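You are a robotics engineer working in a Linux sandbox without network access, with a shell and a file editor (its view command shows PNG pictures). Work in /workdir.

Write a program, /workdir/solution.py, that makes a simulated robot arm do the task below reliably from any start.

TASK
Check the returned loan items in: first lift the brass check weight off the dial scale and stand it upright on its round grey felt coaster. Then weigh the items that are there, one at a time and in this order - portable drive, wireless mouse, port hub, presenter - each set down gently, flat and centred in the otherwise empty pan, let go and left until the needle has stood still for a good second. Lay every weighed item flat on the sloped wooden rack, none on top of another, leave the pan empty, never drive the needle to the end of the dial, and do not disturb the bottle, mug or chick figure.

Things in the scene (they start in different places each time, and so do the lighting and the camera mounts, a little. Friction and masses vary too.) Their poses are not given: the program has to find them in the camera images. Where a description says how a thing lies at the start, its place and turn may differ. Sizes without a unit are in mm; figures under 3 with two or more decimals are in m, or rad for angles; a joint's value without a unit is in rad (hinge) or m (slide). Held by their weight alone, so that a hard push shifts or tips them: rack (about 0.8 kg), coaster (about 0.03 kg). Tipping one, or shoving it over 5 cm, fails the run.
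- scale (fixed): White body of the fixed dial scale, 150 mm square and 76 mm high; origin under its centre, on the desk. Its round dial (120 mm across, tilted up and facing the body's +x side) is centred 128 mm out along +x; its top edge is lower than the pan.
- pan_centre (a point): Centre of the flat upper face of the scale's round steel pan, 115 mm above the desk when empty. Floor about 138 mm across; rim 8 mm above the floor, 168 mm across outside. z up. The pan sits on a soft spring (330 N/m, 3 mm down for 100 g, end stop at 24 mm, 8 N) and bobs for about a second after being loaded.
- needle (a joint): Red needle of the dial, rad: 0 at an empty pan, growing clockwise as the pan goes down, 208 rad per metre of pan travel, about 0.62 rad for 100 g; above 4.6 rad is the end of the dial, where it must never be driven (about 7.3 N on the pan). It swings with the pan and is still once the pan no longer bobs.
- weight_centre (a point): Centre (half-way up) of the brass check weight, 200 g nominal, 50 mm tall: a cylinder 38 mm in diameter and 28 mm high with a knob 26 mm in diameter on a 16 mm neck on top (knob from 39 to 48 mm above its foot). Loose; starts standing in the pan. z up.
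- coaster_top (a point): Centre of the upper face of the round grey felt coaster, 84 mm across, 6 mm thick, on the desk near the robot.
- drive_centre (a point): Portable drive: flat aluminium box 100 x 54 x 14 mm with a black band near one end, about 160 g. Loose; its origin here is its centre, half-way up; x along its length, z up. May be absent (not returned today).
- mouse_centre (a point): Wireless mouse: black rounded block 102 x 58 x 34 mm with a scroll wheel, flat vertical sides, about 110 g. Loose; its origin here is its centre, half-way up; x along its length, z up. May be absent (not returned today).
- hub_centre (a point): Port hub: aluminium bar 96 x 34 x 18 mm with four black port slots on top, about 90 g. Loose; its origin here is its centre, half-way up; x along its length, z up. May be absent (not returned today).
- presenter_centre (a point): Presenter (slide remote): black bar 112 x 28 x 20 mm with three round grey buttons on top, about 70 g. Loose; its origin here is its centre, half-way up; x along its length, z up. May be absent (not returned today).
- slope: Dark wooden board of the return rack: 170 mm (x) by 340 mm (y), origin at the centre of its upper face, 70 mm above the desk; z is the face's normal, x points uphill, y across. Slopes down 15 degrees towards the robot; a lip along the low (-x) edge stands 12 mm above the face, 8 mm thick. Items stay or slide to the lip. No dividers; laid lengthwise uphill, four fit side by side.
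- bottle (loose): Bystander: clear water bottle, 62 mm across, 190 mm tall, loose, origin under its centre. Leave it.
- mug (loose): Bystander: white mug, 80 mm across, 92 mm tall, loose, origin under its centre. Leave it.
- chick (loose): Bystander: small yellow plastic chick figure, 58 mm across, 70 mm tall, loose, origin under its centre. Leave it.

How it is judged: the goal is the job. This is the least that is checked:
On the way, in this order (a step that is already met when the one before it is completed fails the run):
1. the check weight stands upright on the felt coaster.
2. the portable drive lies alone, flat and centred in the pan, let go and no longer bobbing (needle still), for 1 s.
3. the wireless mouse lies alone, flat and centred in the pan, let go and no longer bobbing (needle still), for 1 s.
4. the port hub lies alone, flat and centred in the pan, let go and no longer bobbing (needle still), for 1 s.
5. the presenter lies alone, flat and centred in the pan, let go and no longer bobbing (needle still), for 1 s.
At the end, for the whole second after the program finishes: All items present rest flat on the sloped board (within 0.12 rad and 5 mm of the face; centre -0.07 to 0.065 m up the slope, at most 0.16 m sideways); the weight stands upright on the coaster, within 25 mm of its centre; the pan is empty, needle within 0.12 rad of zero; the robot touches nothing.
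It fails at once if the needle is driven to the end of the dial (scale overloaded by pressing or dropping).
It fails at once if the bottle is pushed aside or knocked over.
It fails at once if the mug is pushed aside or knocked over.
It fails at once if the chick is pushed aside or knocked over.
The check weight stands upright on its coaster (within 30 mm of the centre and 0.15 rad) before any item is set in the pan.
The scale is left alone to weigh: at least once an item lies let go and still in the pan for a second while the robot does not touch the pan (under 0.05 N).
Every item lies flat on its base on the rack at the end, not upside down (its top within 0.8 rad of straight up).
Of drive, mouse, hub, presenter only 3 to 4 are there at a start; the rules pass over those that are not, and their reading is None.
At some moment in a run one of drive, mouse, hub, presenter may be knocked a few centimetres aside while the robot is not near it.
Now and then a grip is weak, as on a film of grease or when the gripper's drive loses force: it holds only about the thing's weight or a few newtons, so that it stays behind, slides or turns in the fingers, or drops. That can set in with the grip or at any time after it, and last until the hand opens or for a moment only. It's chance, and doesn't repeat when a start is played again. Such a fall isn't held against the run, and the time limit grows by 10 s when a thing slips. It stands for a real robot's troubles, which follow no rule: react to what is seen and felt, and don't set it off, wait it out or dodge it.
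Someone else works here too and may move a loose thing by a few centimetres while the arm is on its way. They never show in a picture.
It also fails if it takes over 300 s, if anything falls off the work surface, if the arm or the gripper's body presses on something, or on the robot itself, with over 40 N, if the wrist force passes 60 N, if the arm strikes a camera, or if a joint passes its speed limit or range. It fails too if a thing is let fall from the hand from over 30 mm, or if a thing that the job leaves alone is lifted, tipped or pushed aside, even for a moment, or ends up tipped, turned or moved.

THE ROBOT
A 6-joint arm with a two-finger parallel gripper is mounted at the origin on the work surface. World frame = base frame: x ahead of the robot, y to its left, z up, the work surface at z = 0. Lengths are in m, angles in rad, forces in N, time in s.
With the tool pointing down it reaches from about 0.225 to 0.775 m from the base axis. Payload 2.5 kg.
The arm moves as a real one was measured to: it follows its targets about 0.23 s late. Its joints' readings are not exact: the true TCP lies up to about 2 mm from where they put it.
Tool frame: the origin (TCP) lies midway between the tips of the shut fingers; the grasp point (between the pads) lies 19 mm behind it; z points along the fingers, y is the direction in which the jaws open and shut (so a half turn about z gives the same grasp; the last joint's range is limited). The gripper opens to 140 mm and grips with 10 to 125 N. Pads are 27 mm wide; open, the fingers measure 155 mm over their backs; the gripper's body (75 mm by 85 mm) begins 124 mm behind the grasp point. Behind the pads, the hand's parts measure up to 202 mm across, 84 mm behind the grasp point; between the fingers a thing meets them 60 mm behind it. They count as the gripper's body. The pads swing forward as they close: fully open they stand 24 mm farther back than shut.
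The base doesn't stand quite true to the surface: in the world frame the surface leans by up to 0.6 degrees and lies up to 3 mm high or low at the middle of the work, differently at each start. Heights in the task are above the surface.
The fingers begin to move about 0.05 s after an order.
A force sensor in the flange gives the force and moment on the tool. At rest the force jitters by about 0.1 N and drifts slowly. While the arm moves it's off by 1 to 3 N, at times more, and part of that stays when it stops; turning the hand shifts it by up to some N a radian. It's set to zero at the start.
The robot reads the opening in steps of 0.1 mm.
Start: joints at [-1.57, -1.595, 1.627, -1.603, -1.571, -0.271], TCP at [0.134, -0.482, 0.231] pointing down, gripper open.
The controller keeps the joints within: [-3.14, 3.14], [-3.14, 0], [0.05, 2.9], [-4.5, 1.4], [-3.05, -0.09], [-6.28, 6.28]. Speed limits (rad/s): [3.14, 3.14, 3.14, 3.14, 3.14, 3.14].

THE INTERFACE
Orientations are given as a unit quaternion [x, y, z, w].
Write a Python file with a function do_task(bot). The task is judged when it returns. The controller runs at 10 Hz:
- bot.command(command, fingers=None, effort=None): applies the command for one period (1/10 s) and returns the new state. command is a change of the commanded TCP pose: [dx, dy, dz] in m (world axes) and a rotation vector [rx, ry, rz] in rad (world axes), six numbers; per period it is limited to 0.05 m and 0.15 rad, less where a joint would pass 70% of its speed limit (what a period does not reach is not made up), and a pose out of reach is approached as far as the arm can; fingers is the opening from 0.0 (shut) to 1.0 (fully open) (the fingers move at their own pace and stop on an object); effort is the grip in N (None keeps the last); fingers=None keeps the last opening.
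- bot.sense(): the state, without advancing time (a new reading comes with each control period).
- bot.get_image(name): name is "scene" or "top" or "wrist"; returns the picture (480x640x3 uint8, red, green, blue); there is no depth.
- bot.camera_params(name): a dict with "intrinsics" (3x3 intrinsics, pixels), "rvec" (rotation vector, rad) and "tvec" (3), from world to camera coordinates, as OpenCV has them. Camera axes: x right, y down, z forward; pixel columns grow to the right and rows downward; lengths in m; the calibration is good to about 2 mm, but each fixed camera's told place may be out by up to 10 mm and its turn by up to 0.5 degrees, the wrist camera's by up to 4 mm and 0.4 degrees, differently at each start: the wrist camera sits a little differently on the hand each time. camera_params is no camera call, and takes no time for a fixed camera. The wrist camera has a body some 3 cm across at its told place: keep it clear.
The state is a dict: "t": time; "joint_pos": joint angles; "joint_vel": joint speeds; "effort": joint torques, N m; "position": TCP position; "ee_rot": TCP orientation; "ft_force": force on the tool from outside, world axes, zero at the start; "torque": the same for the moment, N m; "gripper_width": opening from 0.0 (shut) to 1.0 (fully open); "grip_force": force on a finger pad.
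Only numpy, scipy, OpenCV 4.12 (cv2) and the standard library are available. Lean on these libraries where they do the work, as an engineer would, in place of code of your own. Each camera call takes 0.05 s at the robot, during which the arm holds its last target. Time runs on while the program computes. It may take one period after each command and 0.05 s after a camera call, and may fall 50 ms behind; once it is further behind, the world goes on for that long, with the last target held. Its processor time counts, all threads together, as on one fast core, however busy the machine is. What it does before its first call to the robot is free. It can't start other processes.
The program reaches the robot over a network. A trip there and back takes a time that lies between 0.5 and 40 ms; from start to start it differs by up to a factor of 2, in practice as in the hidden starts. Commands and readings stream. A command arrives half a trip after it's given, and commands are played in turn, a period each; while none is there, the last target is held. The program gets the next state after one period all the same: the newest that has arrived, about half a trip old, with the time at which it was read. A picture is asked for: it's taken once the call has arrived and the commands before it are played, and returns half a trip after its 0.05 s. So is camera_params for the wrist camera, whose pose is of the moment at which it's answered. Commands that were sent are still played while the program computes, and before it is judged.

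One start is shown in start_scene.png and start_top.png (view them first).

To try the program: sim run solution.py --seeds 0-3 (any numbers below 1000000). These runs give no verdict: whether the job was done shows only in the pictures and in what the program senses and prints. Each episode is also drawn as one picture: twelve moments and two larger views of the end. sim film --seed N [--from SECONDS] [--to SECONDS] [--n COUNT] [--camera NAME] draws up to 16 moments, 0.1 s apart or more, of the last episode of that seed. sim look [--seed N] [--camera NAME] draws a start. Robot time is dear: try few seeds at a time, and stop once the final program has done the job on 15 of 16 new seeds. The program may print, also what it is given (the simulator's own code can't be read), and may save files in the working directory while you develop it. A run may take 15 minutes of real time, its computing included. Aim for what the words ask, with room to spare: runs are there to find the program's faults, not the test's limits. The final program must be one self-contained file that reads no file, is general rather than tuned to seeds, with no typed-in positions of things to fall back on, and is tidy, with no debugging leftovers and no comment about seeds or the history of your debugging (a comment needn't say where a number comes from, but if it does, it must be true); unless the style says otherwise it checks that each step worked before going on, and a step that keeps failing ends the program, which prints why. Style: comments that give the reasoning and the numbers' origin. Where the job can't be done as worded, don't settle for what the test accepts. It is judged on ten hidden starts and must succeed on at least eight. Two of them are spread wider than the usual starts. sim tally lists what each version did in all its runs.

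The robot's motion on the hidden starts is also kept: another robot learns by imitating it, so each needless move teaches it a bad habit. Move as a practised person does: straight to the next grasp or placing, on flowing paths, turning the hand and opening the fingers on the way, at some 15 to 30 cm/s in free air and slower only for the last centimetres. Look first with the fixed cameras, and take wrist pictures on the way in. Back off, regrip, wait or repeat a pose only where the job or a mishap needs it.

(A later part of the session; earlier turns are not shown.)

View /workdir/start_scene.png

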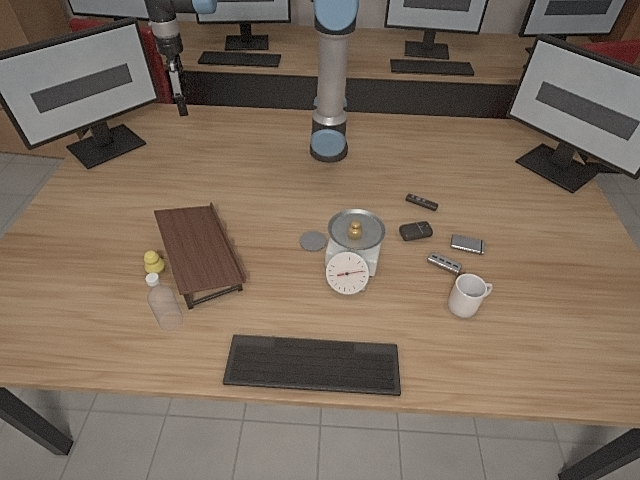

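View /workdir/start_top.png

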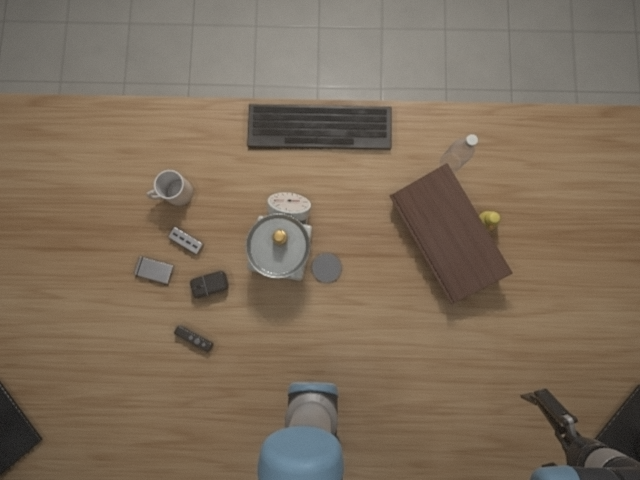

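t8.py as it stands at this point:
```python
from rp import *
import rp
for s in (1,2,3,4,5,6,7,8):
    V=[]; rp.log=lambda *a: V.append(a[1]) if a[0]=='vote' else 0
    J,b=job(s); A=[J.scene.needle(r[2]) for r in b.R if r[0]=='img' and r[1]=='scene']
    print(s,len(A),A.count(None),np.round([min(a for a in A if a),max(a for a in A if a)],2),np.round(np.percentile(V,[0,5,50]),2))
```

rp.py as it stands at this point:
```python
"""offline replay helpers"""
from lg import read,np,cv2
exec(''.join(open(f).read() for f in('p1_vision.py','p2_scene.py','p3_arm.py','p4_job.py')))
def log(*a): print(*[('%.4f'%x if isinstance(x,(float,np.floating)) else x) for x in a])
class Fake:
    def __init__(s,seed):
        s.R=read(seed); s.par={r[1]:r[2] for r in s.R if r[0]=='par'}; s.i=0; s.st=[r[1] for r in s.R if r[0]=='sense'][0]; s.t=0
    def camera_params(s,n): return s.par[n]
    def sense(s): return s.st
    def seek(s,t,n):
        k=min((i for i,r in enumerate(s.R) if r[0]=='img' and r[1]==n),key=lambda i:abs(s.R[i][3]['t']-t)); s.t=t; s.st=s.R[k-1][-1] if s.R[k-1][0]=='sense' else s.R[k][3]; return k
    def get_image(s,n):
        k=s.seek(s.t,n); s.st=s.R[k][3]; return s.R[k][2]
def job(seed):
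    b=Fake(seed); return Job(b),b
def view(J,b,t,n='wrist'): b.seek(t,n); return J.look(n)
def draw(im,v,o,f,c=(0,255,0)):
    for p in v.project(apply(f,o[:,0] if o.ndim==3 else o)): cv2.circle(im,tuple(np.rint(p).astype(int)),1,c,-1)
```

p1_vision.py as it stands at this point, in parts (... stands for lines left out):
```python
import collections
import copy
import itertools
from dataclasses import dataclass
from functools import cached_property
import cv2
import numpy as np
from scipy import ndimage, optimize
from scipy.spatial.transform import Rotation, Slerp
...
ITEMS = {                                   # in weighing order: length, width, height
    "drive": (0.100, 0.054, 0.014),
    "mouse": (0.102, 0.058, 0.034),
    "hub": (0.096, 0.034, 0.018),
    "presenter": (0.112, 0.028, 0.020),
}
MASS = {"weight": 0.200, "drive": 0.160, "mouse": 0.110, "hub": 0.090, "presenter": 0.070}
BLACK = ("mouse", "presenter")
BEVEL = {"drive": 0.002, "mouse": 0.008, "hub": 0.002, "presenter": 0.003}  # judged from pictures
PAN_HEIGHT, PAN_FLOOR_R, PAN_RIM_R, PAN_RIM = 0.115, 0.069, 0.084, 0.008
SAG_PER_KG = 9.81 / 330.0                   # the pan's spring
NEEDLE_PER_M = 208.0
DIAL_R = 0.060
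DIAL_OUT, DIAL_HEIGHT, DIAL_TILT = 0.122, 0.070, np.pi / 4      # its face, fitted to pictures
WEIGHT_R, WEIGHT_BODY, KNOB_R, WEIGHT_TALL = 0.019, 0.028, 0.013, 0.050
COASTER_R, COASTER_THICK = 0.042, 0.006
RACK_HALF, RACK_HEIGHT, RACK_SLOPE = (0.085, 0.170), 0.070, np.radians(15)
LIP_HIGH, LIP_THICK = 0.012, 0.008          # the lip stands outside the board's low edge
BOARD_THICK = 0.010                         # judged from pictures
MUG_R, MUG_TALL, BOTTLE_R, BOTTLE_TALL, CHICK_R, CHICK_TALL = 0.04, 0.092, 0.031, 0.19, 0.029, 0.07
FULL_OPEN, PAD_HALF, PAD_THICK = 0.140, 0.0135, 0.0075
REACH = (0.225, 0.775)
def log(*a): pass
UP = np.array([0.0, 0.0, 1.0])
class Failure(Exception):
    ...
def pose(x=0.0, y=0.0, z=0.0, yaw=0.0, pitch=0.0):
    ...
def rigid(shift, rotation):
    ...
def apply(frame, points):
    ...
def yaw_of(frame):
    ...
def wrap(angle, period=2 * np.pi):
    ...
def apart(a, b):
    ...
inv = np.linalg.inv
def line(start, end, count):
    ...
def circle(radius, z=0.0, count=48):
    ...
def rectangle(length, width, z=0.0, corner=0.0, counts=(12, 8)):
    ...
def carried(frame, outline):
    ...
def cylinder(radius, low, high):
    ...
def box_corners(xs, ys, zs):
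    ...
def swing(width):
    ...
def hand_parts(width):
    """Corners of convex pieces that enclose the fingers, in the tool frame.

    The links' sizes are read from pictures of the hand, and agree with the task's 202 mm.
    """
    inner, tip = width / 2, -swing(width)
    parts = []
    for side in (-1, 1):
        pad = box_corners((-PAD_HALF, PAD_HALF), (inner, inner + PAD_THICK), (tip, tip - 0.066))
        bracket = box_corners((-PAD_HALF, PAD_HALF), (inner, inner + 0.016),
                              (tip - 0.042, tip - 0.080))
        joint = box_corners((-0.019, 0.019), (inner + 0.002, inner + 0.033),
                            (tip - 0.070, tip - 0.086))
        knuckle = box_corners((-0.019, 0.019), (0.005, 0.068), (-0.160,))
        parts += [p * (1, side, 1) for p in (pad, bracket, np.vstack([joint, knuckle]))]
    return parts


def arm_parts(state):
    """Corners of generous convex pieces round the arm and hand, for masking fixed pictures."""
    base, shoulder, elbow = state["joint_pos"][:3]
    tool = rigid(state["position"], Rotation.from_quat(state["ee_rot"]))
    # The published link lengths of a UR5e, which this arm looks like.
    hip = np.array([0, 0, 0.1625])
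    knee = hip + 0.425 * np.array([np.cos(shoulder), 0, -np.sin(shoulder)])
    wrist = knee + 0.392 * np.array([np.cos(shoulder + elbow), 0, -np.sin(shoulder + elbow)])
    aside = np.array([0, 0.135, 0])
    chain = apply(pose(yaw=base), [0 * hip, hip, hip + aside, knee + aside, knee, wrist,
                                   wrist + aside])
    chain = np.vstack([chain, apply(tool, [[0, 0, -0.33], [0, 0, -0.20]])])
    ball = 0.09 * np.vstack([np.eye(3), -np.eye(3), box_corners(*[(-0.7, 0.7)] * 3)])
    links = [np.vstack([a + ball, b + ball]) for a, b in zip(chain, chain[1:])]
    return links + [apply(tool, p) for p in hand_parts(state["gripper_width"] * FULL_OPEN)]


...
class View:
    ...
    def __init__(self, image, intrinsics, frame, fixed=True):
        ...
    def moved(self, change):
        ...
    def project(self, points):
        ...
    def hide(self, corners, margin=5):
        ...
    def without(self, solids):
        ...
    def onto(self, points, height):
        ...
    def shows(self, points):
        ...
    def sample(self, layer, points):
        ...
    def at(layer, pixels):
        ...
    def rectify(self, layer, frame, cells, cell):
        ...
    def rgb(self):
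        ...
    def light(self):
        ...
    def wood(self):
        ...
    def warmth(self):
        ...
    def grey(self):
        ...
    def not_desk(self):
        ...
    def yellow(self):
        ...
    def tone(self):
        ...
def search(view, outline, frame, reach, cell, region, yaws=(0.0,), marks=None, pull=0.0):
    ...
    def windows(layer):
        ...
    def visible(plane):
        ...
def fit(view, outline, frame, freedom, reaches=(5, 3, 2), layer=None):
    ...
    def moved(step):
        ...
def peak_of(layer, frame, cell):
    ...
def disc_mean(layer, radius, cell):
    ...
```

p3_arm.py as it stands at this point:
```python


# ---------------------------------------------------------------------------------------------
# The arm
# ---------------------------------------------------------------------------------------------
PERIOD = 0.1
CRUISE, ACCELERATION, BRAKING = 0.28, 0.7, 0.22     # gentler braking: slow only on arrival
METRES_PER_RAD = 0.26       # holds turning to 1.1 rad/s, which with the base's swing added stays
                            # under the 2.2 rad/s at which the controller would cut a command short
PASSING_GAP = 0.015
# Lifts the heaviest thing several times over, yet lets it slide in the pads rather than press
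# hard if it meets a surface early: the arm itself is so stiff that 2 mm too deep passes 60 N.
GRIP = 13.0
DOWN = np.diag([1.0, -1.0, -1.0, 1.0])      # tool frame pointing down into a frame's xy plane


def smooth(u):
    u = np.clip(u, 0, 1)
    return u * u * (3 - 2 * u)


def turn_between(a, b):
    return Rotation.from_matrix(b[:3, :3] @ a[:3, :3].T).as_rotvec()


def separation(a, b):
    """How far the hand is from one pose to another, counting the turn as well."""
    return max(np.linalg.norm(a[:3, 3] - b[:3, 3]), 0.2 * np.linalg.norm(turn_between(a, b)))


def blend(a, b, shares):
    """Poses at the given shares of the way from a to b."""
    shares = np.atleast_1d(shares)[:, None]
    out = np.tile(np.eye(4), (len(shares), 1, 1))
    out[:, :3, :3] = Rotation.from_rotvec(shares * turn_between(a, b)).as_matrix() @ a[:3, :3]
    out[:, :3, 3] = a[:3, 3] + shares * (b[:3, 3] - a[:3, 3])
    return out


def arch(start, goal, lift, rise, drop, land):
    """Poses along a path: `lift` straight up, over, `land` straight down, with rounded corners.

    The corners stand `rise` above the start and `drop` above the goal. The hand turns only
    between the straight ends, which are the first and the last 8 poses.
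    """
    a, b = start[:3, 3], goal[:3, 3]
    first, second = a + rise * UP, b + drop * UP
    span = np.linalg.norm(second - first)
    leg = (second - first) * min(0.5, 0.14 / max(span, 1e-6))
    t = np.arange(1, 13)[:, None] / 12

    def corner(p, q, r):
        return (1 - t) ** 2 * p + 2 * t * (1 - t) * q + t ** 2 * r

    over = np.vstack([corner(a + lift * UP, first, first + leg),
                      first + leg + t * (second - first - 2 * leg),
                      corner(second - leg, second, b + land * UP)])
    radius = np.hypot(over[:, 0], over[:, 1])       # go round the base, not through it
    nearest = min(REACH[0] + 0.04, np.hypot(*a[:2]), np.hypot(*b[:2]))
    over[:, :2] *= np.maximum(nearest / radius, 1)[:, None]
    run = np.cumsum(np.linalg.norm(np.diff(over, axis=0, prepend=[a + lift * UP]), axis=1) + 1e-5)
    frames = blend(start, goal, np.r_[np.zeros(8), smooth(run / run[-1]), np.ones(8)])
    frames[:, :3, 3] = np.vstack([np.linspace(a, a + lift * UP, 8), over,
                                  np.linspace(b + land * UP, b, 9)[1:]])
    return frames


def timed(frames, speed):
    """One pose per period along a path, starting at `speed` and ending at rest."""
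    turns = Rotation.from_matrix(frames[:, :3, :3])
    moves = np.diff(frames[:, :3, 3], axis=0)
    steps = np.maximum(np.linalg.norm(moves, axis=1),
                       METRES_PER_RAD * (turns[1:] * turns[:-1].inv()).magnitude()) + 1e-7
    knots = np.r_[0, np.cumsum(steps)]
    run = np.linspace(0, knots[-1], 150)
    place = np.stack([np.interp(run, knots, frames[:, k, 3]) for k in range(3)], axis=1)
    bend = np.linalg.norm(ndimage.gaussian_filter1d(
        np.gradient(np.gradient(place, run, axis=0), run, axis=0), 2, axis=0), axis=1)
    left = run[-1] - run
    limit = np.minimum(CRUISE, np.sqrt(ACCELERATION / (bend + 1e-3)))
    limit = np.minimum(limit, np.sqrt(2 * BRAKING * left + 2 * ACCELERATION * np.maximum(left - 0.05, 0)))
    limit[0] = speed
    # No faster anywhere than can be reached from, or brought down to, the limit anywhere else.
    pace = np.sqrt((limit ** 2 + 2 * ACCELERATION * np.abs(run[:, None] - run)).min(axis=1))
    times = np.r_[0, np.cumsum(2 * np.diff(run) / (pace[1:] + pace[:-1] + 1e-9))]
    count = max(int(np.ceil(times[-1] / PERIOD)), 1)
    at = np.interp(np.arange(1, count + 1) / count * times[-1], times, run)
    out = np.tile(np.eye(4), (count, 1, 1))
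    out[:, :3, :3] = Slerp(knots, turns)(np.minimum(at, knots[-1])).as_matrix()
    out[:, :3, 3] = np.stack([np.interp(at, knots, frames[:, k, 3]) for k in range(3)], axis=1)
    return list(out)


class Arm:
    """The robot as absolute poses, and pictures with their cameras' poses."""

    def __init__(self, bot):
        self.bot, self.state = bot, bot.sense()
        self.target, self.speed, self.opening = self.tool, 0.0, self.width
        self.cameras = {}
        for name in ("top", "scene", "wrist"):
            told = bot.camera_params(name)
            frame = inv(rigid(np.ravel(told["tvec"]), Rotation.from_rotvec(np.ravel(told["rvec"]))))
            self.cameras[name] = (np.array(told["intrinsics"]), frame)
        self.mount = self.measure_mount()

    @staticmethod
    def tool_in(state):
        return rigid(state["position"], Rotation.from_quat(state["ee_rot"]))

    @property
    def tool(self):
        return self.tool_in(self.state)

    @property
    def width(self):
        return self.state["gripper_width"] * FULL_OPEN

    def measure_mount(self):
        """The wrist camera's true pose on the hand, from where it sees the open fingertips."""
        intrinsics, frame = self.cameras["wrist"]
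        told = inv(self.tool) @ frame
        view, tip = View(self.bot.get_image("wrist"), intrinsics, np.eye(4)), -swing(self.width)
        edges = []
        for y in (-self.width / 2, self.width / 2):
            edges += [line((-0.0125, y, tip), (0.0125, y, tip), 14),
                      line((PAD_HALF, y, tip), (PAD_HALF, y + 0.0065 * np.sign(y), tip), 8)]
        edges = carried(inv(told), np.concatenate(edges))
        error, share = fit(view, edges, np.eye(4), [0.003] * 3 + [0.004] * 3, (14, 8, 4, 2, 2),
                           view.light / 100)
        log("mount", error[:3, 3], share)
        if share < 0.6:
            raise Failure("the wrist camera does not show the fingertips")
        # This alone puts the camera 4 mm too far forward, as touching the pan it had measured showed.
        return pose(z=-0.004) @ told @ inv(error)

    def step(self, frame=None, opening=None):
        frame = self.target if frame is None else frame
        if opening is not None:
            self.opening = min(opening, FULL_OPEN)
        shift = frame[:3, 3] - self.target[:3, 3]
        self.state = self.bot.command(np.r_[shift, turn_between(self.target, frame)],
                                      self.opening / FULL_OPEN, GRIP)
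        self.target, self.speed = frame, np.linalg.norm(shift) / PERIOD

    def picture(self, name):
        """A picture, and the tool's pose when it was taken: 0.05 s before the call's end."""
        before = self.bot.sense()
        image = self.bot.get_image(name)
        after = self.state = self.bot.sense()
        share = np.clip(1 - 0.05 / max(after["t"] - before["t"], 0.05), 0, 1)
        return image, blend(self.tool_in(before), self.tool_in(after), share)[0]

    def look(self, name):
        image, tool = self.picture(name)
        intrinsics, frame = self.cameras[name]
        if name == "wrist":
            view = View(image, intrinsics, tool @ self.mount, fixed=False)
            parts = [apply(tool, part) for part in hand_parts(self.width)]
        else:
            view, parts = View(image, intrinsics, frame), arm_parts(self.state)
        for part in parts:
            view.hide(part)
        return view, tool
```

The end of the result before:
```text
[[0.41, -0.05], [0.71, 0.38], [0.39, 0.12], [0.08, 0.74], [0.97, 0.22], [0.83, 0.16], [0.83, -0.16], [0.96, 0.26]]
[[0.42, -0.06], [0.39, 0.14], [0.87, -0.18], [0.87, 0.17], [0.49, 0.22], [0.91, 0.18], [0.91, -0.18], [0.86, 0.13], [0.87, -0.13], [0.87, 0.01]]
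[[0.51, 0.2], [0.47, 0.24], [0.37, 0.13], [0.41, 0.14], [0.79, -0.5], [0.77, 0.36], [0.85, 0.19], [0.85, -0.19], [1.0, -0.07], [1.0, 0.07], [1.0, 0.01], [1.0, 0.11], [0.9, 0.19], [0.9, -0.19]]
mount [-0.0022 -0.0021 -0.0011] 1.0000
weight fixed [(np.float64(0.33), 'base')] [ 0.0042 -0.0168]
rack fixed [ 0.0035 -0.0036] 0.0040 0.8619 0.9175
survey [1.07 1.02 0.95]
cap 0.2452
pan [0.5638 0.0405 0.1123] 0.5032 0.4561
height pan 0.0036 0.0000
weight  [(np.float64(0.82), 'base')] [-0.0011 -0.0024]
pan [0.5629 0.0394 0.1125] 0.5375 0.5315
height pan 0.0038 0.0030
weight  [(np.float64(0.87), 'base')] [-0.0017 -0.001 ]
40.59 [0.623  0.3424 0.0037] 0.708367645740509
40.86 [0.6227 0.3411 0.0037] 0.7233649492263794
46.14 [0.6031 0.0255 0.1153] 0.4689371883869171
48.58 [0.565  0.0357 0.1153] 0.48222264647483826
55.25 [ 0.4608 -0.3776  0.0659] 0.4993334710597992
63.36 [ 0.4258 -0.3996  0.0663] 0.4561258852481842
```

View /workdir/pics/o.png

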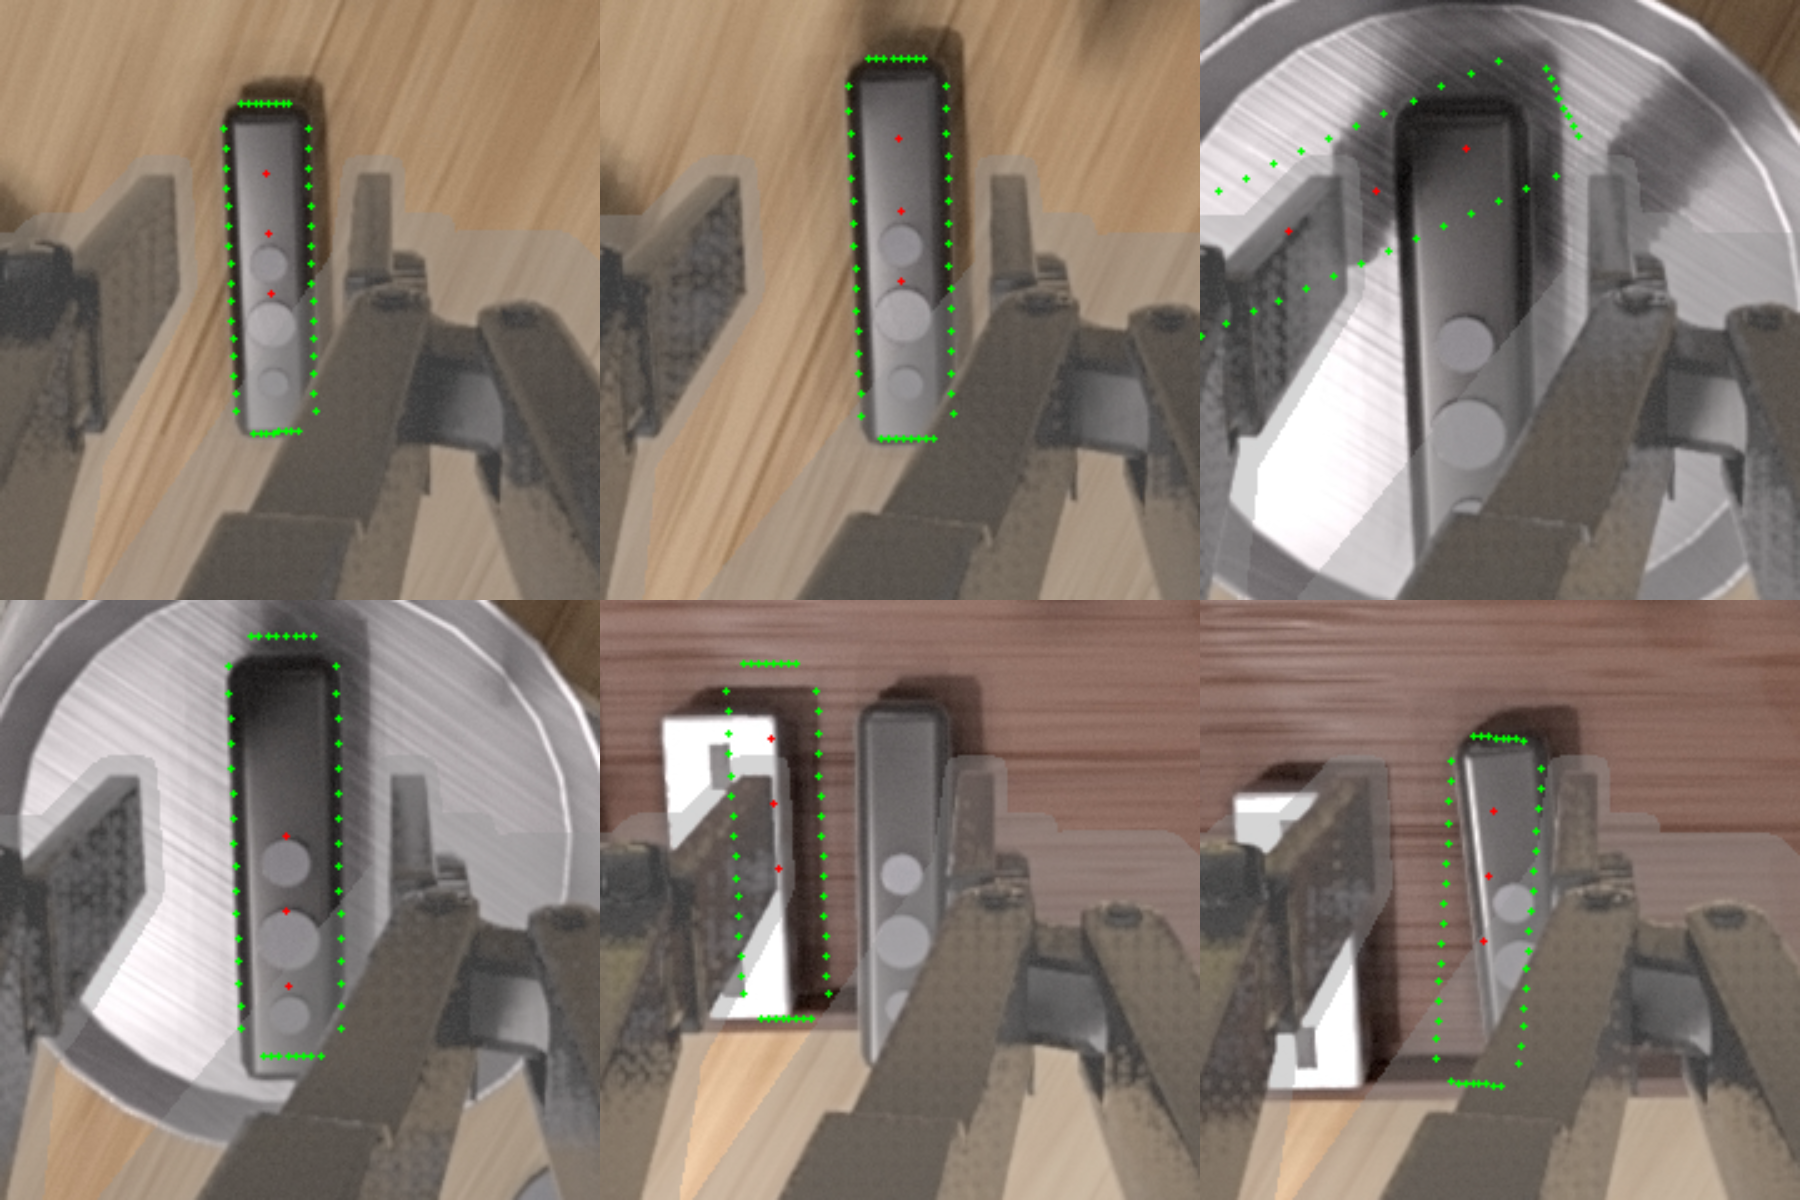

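```bash
cd /workdir && cat > t8.py <<'E'
from rp import *
ims=[]
for seed,ts in((24,(40.59,43.62,10.62,14.14)),(21,(0.07,3.5))):
  J,b=job(seed)
  for t in ts:
    v=view(J,b,t); im=cv2.resize(v.image,None,fx=2,fy=2)
    for k,p in enumerate(hand_parts(J.arm.width)):
        h=cv2.convexHull(((v.project(apply(J.pictured,p))+.5)*2).astype(np.int32)); cv2.polylines(im,[h],True,[(0,255,0),(255,0,0),(0,255,255),(255,255,0),(255,0,255)][k%(len(hand_parts(0))//2)],1)
    ims.append(im[460:960,100:1050]); print(J.arm.width)
print(J.arm.mount.round(3))
cv2.imwrite('pics/o.png',np.vstack([np.hstack(ims[i:i+2]) for i in (0,2,4)])[...,::-1])
E
python3 t8.py | tail -8
```

View /workdir/pics/o.png

```text
survey [1.09 0.99 0.97 0.94]
cap 0.2482
0.140012
0.06600400000000001
[[-0.    -0.976 -0.218  0.072]
 [ 1.    -0.    -0.001  0.023]
 [ 0.001 -0.218  0.976 -0.225]
 [ 0.     0.     0.     1.   ]]
```

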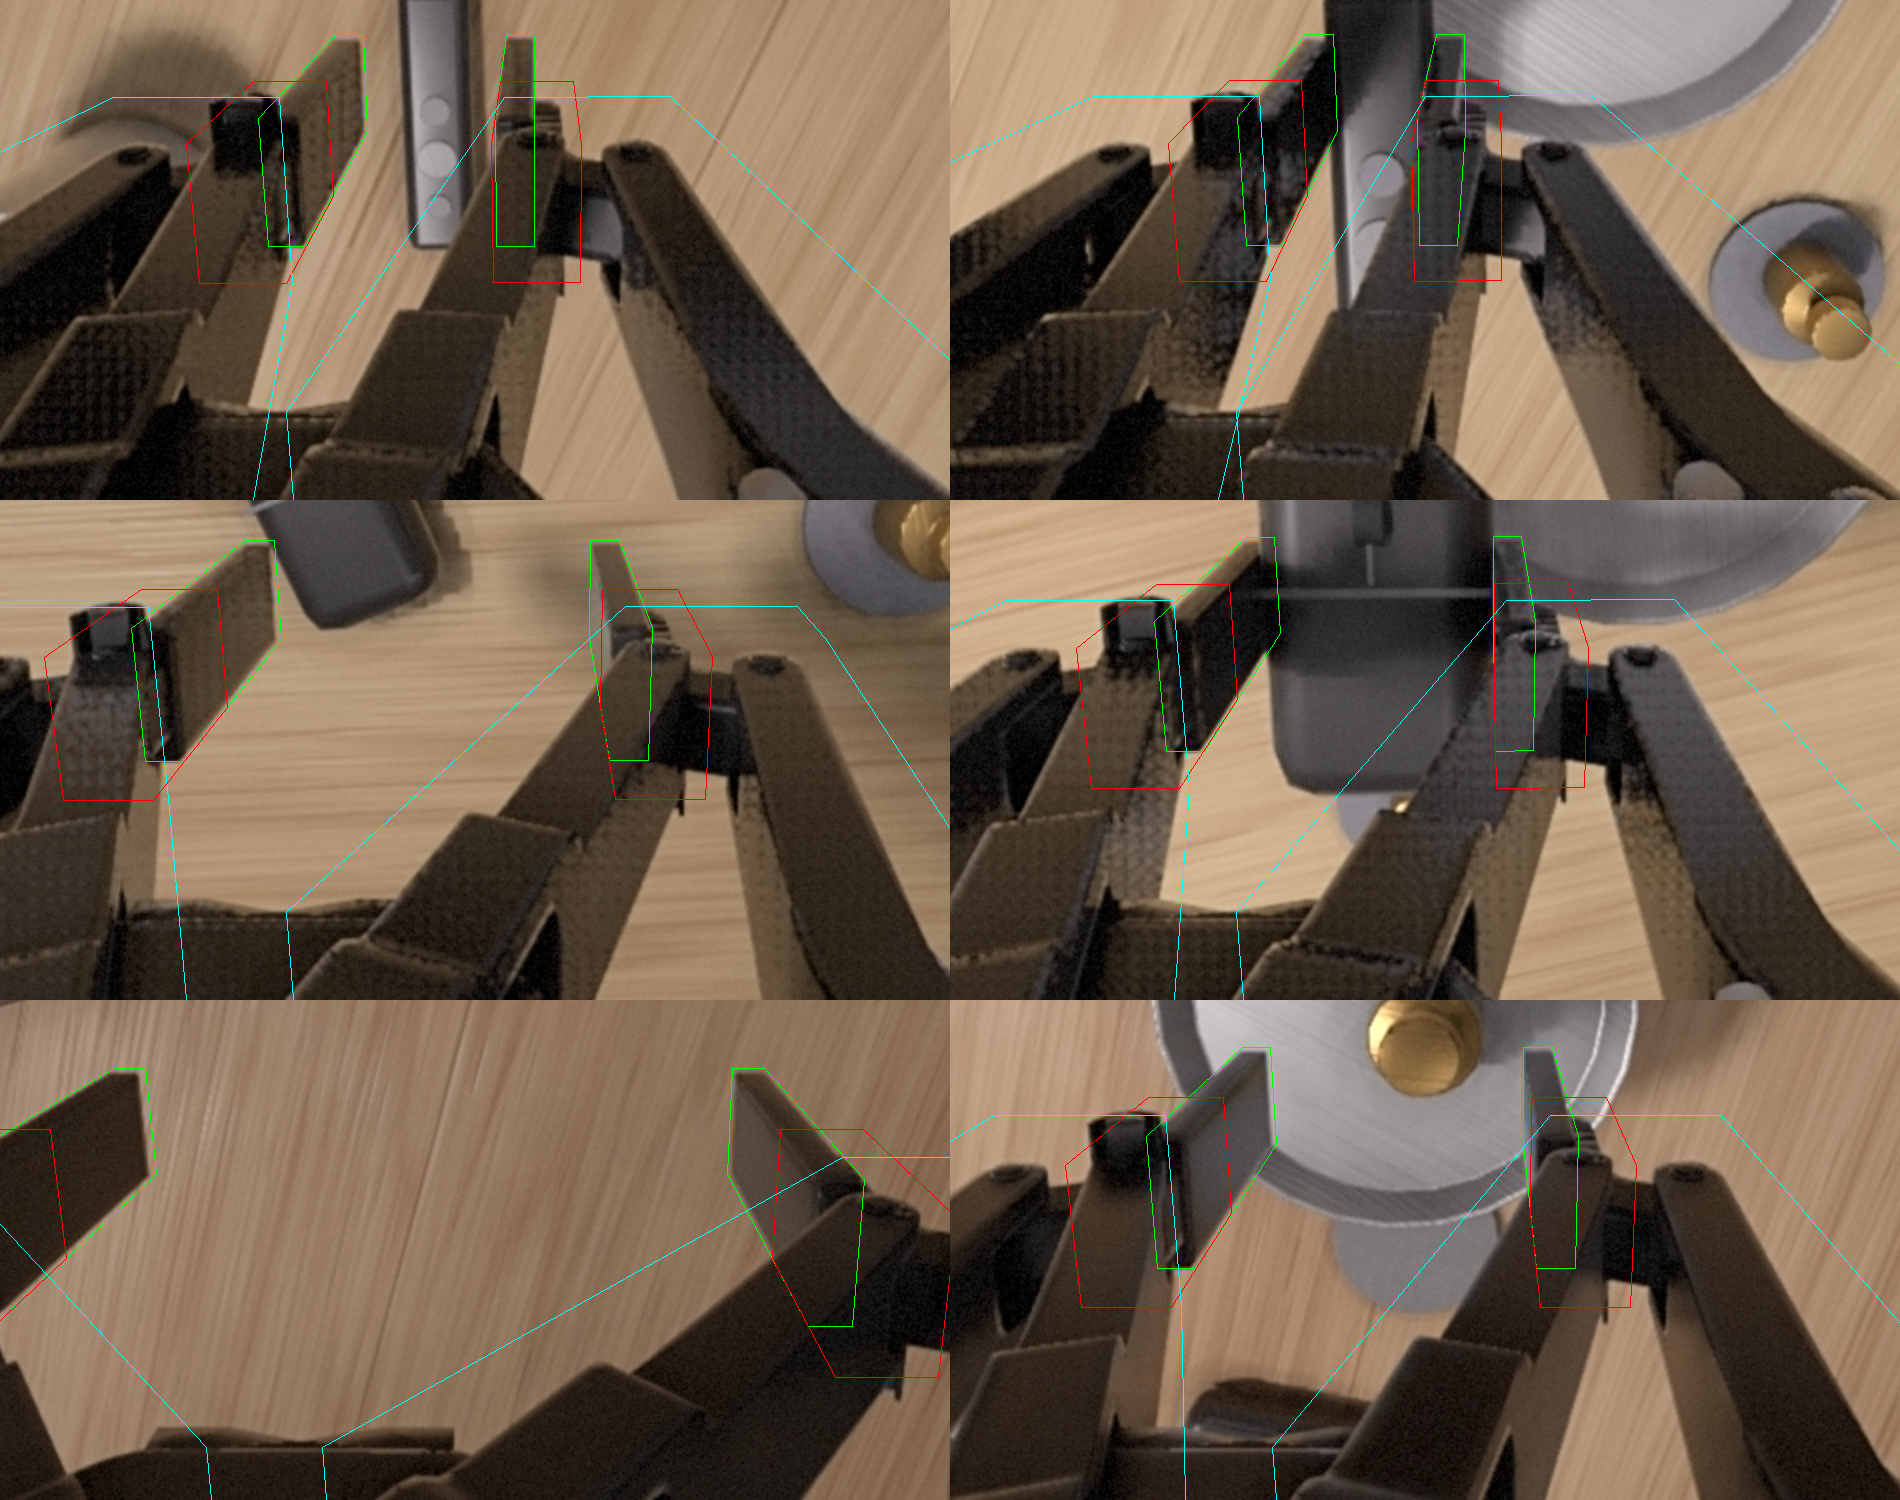

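```bash
cd /workdir && mkdir -p bak && cp p?_*.py bak/ && python3 - <<'E'
s=open('p1_vision.py').read()
a=s.index("    parts = []\n    for side in (-1, 1):"); b=s.index("def arm_parts")
s=s[:a]+'''    pad = box_corners((-PAD_HALF, PAD_HALF), (inner, inner + PAD_THICK), (tip, tip - 0.066))
    bracket = box_corners((-PAD_HALF, PAD_HALF), (inner, inner + 0.016), (tip - 0.048, tip - 0.074))
    joint = box_corners((-0.014, 0.014), (inner + 0.005, inner + 0.033), (tip - 0.070, tip - 0.078))
    knuckle = box_corners((-0.018, 0.018), (0.008, 0.068), (-0.164,))
    finger = [pad, bracket, np.vstack([joint, knuckle])]
    return finger + [part * (1, -1, 1) for part in finger]


'''+s[b:]
s=s.replace('''        for part in parts:
            view.hide(part)''','')
open('p1_vision.py','w').write(s)
E
python3 t8.py | tail -1
```

View /workdir/pics/o.png

```text
 [ 0.     0.     0.     1.   ]]
```

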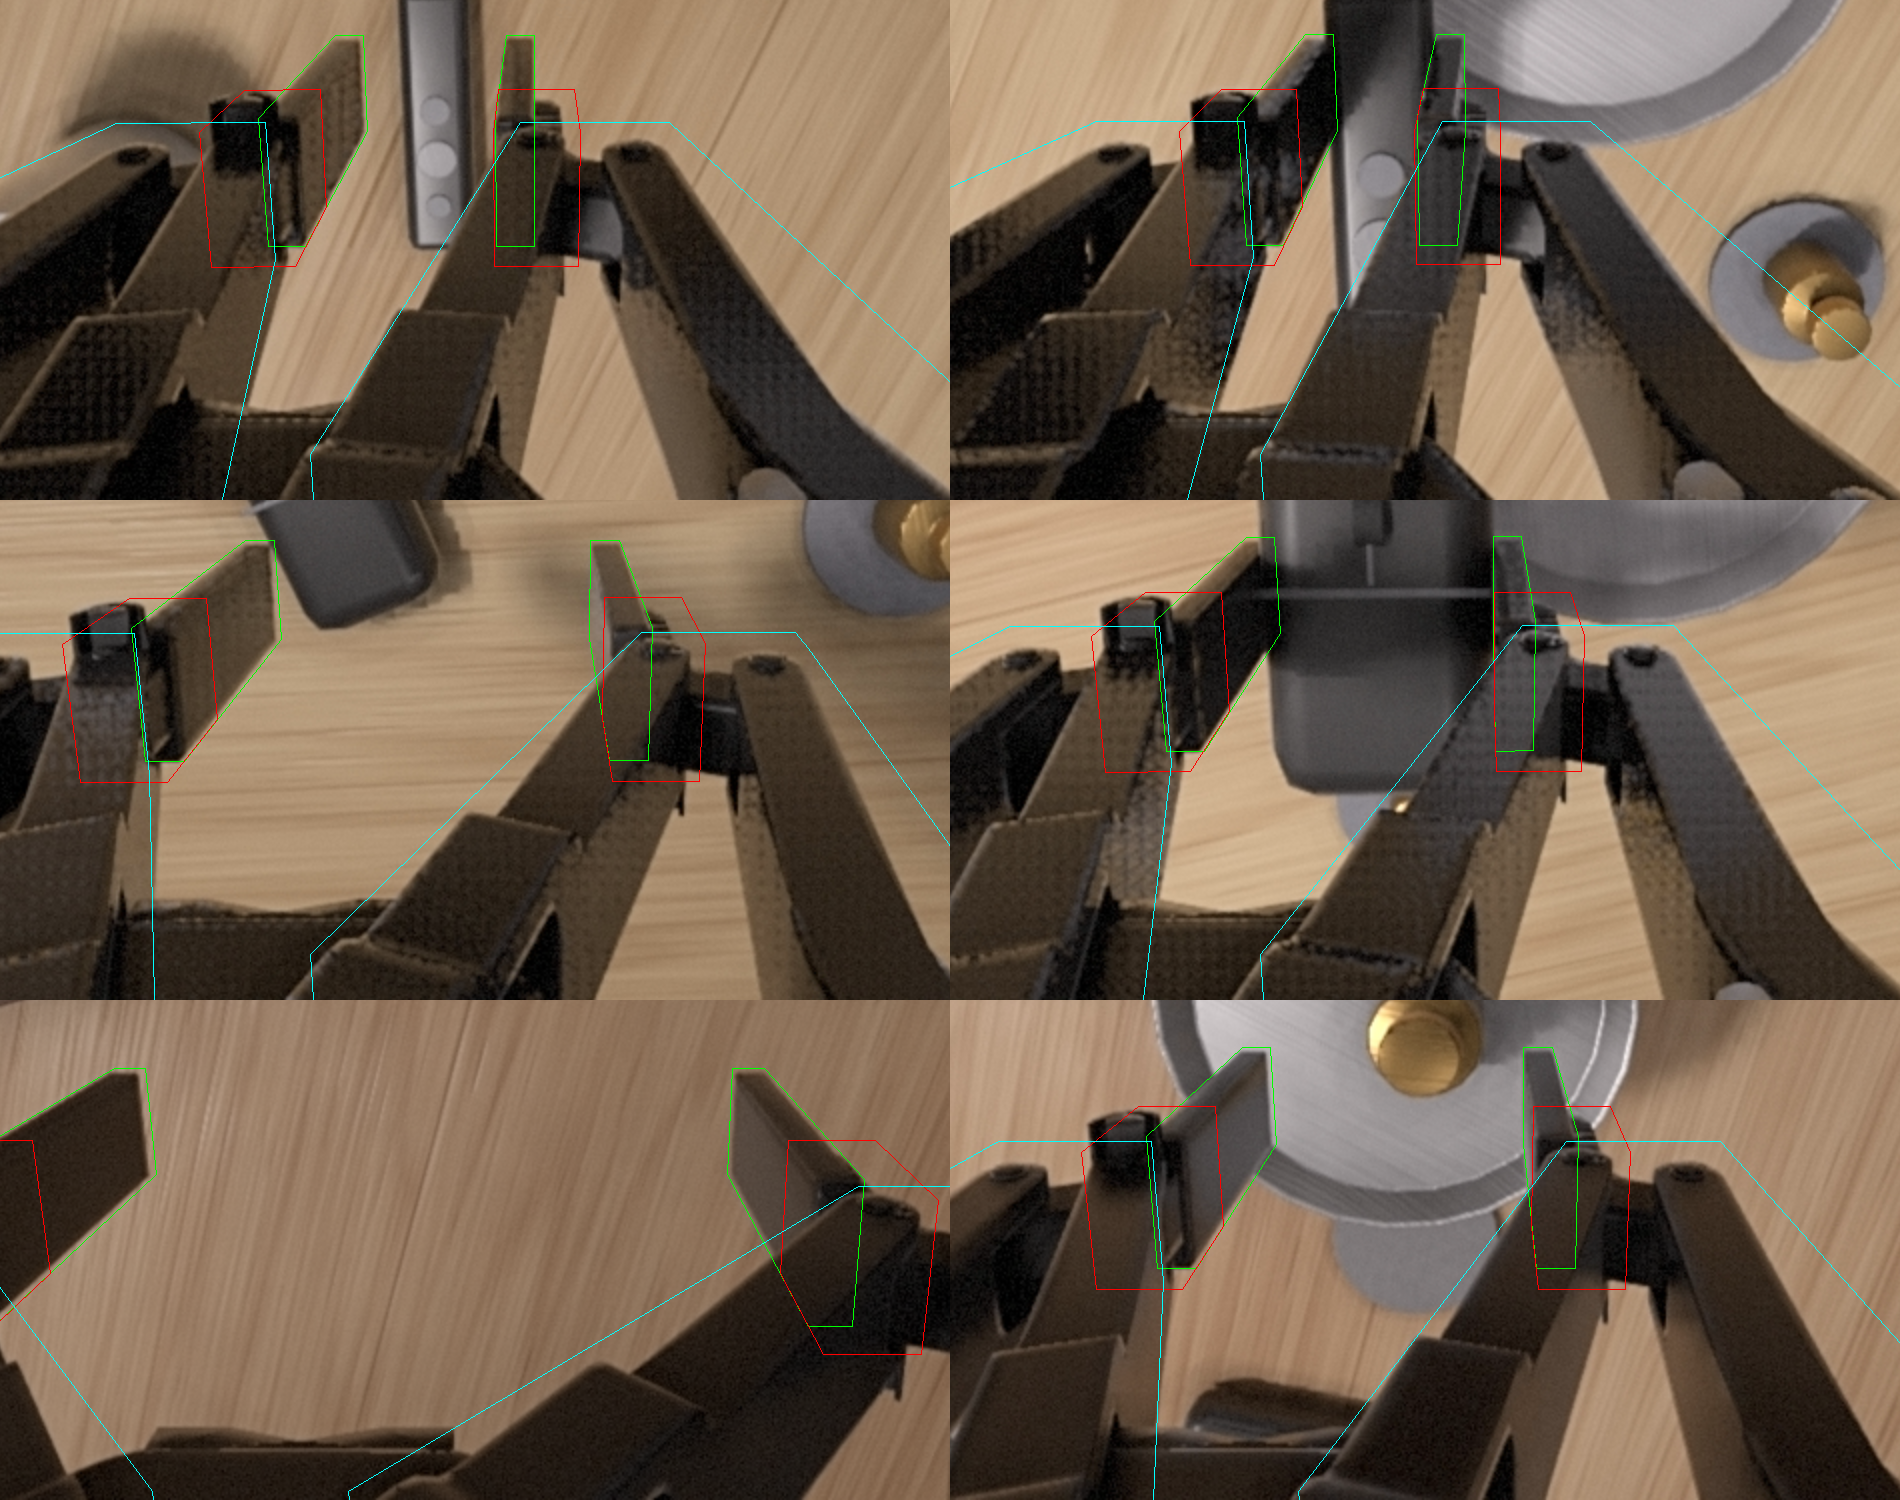

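```bash
cd /workdir && sed -i 's/            view.hide(part)/            view.hide(part, margin=5 if view.fixed else 3)/' p3_arm.py && cat > mkset.py <<'E'
"""collect (scene, view-spec, item) cases from the logged runs"""
from rp import *
import rp,pickle,re
rp.log=lambda *a:None
cases=[]
for seed in [1,4,8]+[s for s in range(20,32) if s!=30]+list(map(int,__import__('sys').argv[1:])):
    J,b=job(seed); S=J.scene; C=[r[3] for r in b.R if r[0]=='cmd']; T=np.array([c['t'] for c in C])
    def tool(t): return Arm.tool_in(C[np.abs(T-t).argmin()])
    for l in open(f'logs/s{seed}.txt'):
        w=l.split(); 
        try: t=float(w[0])
        except: continue
        fixed='fixed' in w
        if t<1.2: continue
        if w[1]=='pan': J.look_at(J.weight,view(J,b,t))
        elif w[1]=='rack' and not fixed: S.see_rack(view(J,b,t))
        elif w[1]=='zero': J.held=None; J.weight.on='coaster'; J.weight.frame=S.resting(tool(t),'coaster')
        elif w[1]=='grip' and w[2]!='weight':
            th=S.things[w[2]]; seen=inv(tool(t))@th.frame
            J.in_hand=rigid((seen[0,3],0,seen[2,3]),Rotation.from_matrix(DOWN[:3,:3])); J.held=th; J.held_width=float(w[3]); was=(th.on,th.frame.copy()); th.on='hand'
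        elif w[1]=='PRINT' and J.held and('slipped' in l or 'weak' in l): J.held.on,J.held.frame=was; J.held=None
        elif w[1]=='hold' and J.held:
            v=view(J,b,t); cases.append(dict(kind='hold',seed=seed,t=t,name=w[2],S=copy.deepcopy(S),im=v.image,K=v.intrinsics,frame=v.frame,fixed=False,state=J.arm.state,tool=J.pictured,in_hand=J.in_hand,width=J.held_width))
        elif w[1]=='touch':
            th=J.held; J.held=None; th.frame=S.resting(tool(t+.2)@J.in_hand,'pan'); th.on='pan'; th.frame[2,3]=S.pan[2,3]-SAG_PER_KG*MASS[th.name]
        elif w[1]=='see':
            if J.held and (w[2]==J.held.name or fixed):
                th=J.held; J.held=None
                k=[i for i in range(len(T)) if T[i]<=t+.01 and abs(C[i]['gripper_width']*.14-J.held_width)<.002][-1]
                th.frame=S.resting(tool(T[k])@J.in_hand,'rack'); th.on='rack'
            th=S.things[w[2]]
            if th.on!=w[3]: continue
            v=view(J,b,t-.06*fixed,'top' if fixed else 'wrist')
            cases.append(dict(kind=w[3],seed=seed,t=t,name=w[2],S=copy.deepcopy(S),im=v.image,K=v.intrinsics,frame=v.frame,fixed=fixed,state=J.arm.state,tool=J.pictured))
            if w[3]=='desk' or fixed: S.see_item(v,th)
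    print(seed,len(cases))
pickle.dump(cases,open('data/cases.pkl','wb'))
E
python3 mkset.py 2>&1 | tail -20
cat > ev.py <<'E'
from rp import *
import rp,pickle,sys
rp.log=lambda *a:None
cases=pickle.load(open('data/cases.pkl','rb'))
def mk(c):
    v=View(c['im'],c['K'],c['frame'],c['fixed'])
    for p in (arm_parts(c['state']) if c['fixed'] else [apply(c['tool'],p) for p in hand_parts(c['state']['gripper_width']*.14)]): v.hide(p,5 if c['fixed'] else 3)
    return v
def tile(v,it,f,txt):
    im=v.image.copy(); draw(im,v,it.outline((16,8)),f); p=v.project(f[:3,3]); r=45 if v.fixed else 110
    im=cv2.resize(cv2.getRectSubPix(im,(2*r,2*r),tuple(map(float,p))),(240,240)); cv2.putText(im,txt,(2,14),0,.45,(255,255,0),1); return im
def sheet(ims):
    ims=ims[:48]; ims=ims+[ims[0]*0]*(-len(ims)%8)
    cv2.imwrite('pics/o.png',np.vstack([np.hstack(ims[i:i+8]) for i in range(0,len(ims),8)])[...,::-1])
if __name__=='__main__':
    out=[]
    for kind,fixed in [(k.rstrip('f'),k.endswith('f')) for k in sys.argv[1].split(',')]:
      for name in ITEMS:
        res=[]
        for c in cases:
            if (c['kind'],c['fixed'],c['name'])!=(kind,fixed,name): continue
            v=mk(c); S=c['S']; it=S.things[name]
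            sh=v.shows(apply(it.frame,it.outline()[:,0]))
            if sh<.4: continue
            f,s=S.seek_item(v,it,it.frame,kind,0.04); d=(inv(it.frame)@f)[:2,3]*1000
            ab=np.nan
            if kind=='rack':
                y=min((inv(S.rack)@o.frame)[1,3]*np.sign(S.rack[:2,1]@S.rack[:2,3]) for o in S.items if o.on=='rack')-.1
                e=S.rack@pose(-.02,y*np.sign(S.rack[:2,1]@S.rack[:2,3]))
                if y>-.13 and v.shows(apply(e,it.outline()[:,0]))>.5: ab=S.seek_item(v,it,e,kind,0.03)[1]
            res.append((s,*d,ab)); out.append((s-np.hypot(*d)*.01,tile(v,it,f,'%d %.0f %s %.2f %.0f %.0f'%(c['seed'],c['t'],name[0],s,*d))))
        r=np.array(res)
        if len(r): print(kind,fixed,name,len(r),'score',np.percentile(r[:,0],[0,10,50]).round(2),'dx',np.percentile(r[:,1],[0,10,50,90,100]).round(),'dy',np.percentile(r[:,2],[0,50,100]).round(),'absent',np.sort(r[:,3][r[:,3]==r[:,3]])[-2:].round(2))
    sheet([o[1] for o in sorted(out,key=lambda o:o[0])])
E
python3 ev.py pan,rack,rackf
```

View /workdir/pics/o.png

```text
1 31
4 77
8 109
20 140
21 190
22 235
23 276
24 322
25 354
26 401
27 446
28 494
29 525
31 574
pan False drive 12 score [0.89 0.9  0.95] dx [-6. -6. -1.  0.  6.] dy [-0.  0.  1.] absent []
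pan False mouse 13 score [0.8  0.81 0.87] dx [-2. -2. -0.  0.  0.] dy [-2. -0.  0.] absent []
pan False hub 14 score [0.82 0.88 0.92] dx [-1. -1. -0.  1.  2.] dy [0. 0. 1.] absent []
pan False presenter 14 score [0.61 0.77 0.86] dx [-4. -2. -0.  0.  1.] dy [-2.  0.  0.] absent []
rack False drive 31 score [0.47 0.59 0.79] dx [-11.  -8.  -5.   7.  10.] dy [-7.  2.  6.] absent [0.44 0.44]
rack False mouse 35 score [0.44 0.53 0.71] dx [-6. -5. -3.  1. 11.] dy [-24.   0.  19.] absent [0.31 0.33]
rack False hub 32 score [0.26 0.29 0.58] dx [-11.  -6.  -3.  -0.   6.] dy [-20.   1.  18.] absent [0.36 0.46]
rack False presenter 19 score [0.5  0.68 0.83] dx [-14.  -7.  -3.   2.   3.] dy [-5.  1.  6.] absent [0.21 0.34]
rack True drive 30 score [0.48 0.52 0.78] dx [-14. -11.  -5.   0.   2.] dy [-33.   1.  16.] absent [0.29 0.42]
rack True mouse 29 score [0.39 0.45 0.55] dx [-15. -11.  -4.   1.   5.] dy [-10.   3.   6.] absent [0.17 0.21]
rack True hub 13 score [0.48 0.54 0.87] dx [-15. -11.  -5.  -1.   1.] dy [-6. -0.  5.] absent [0.12 0.24]
```

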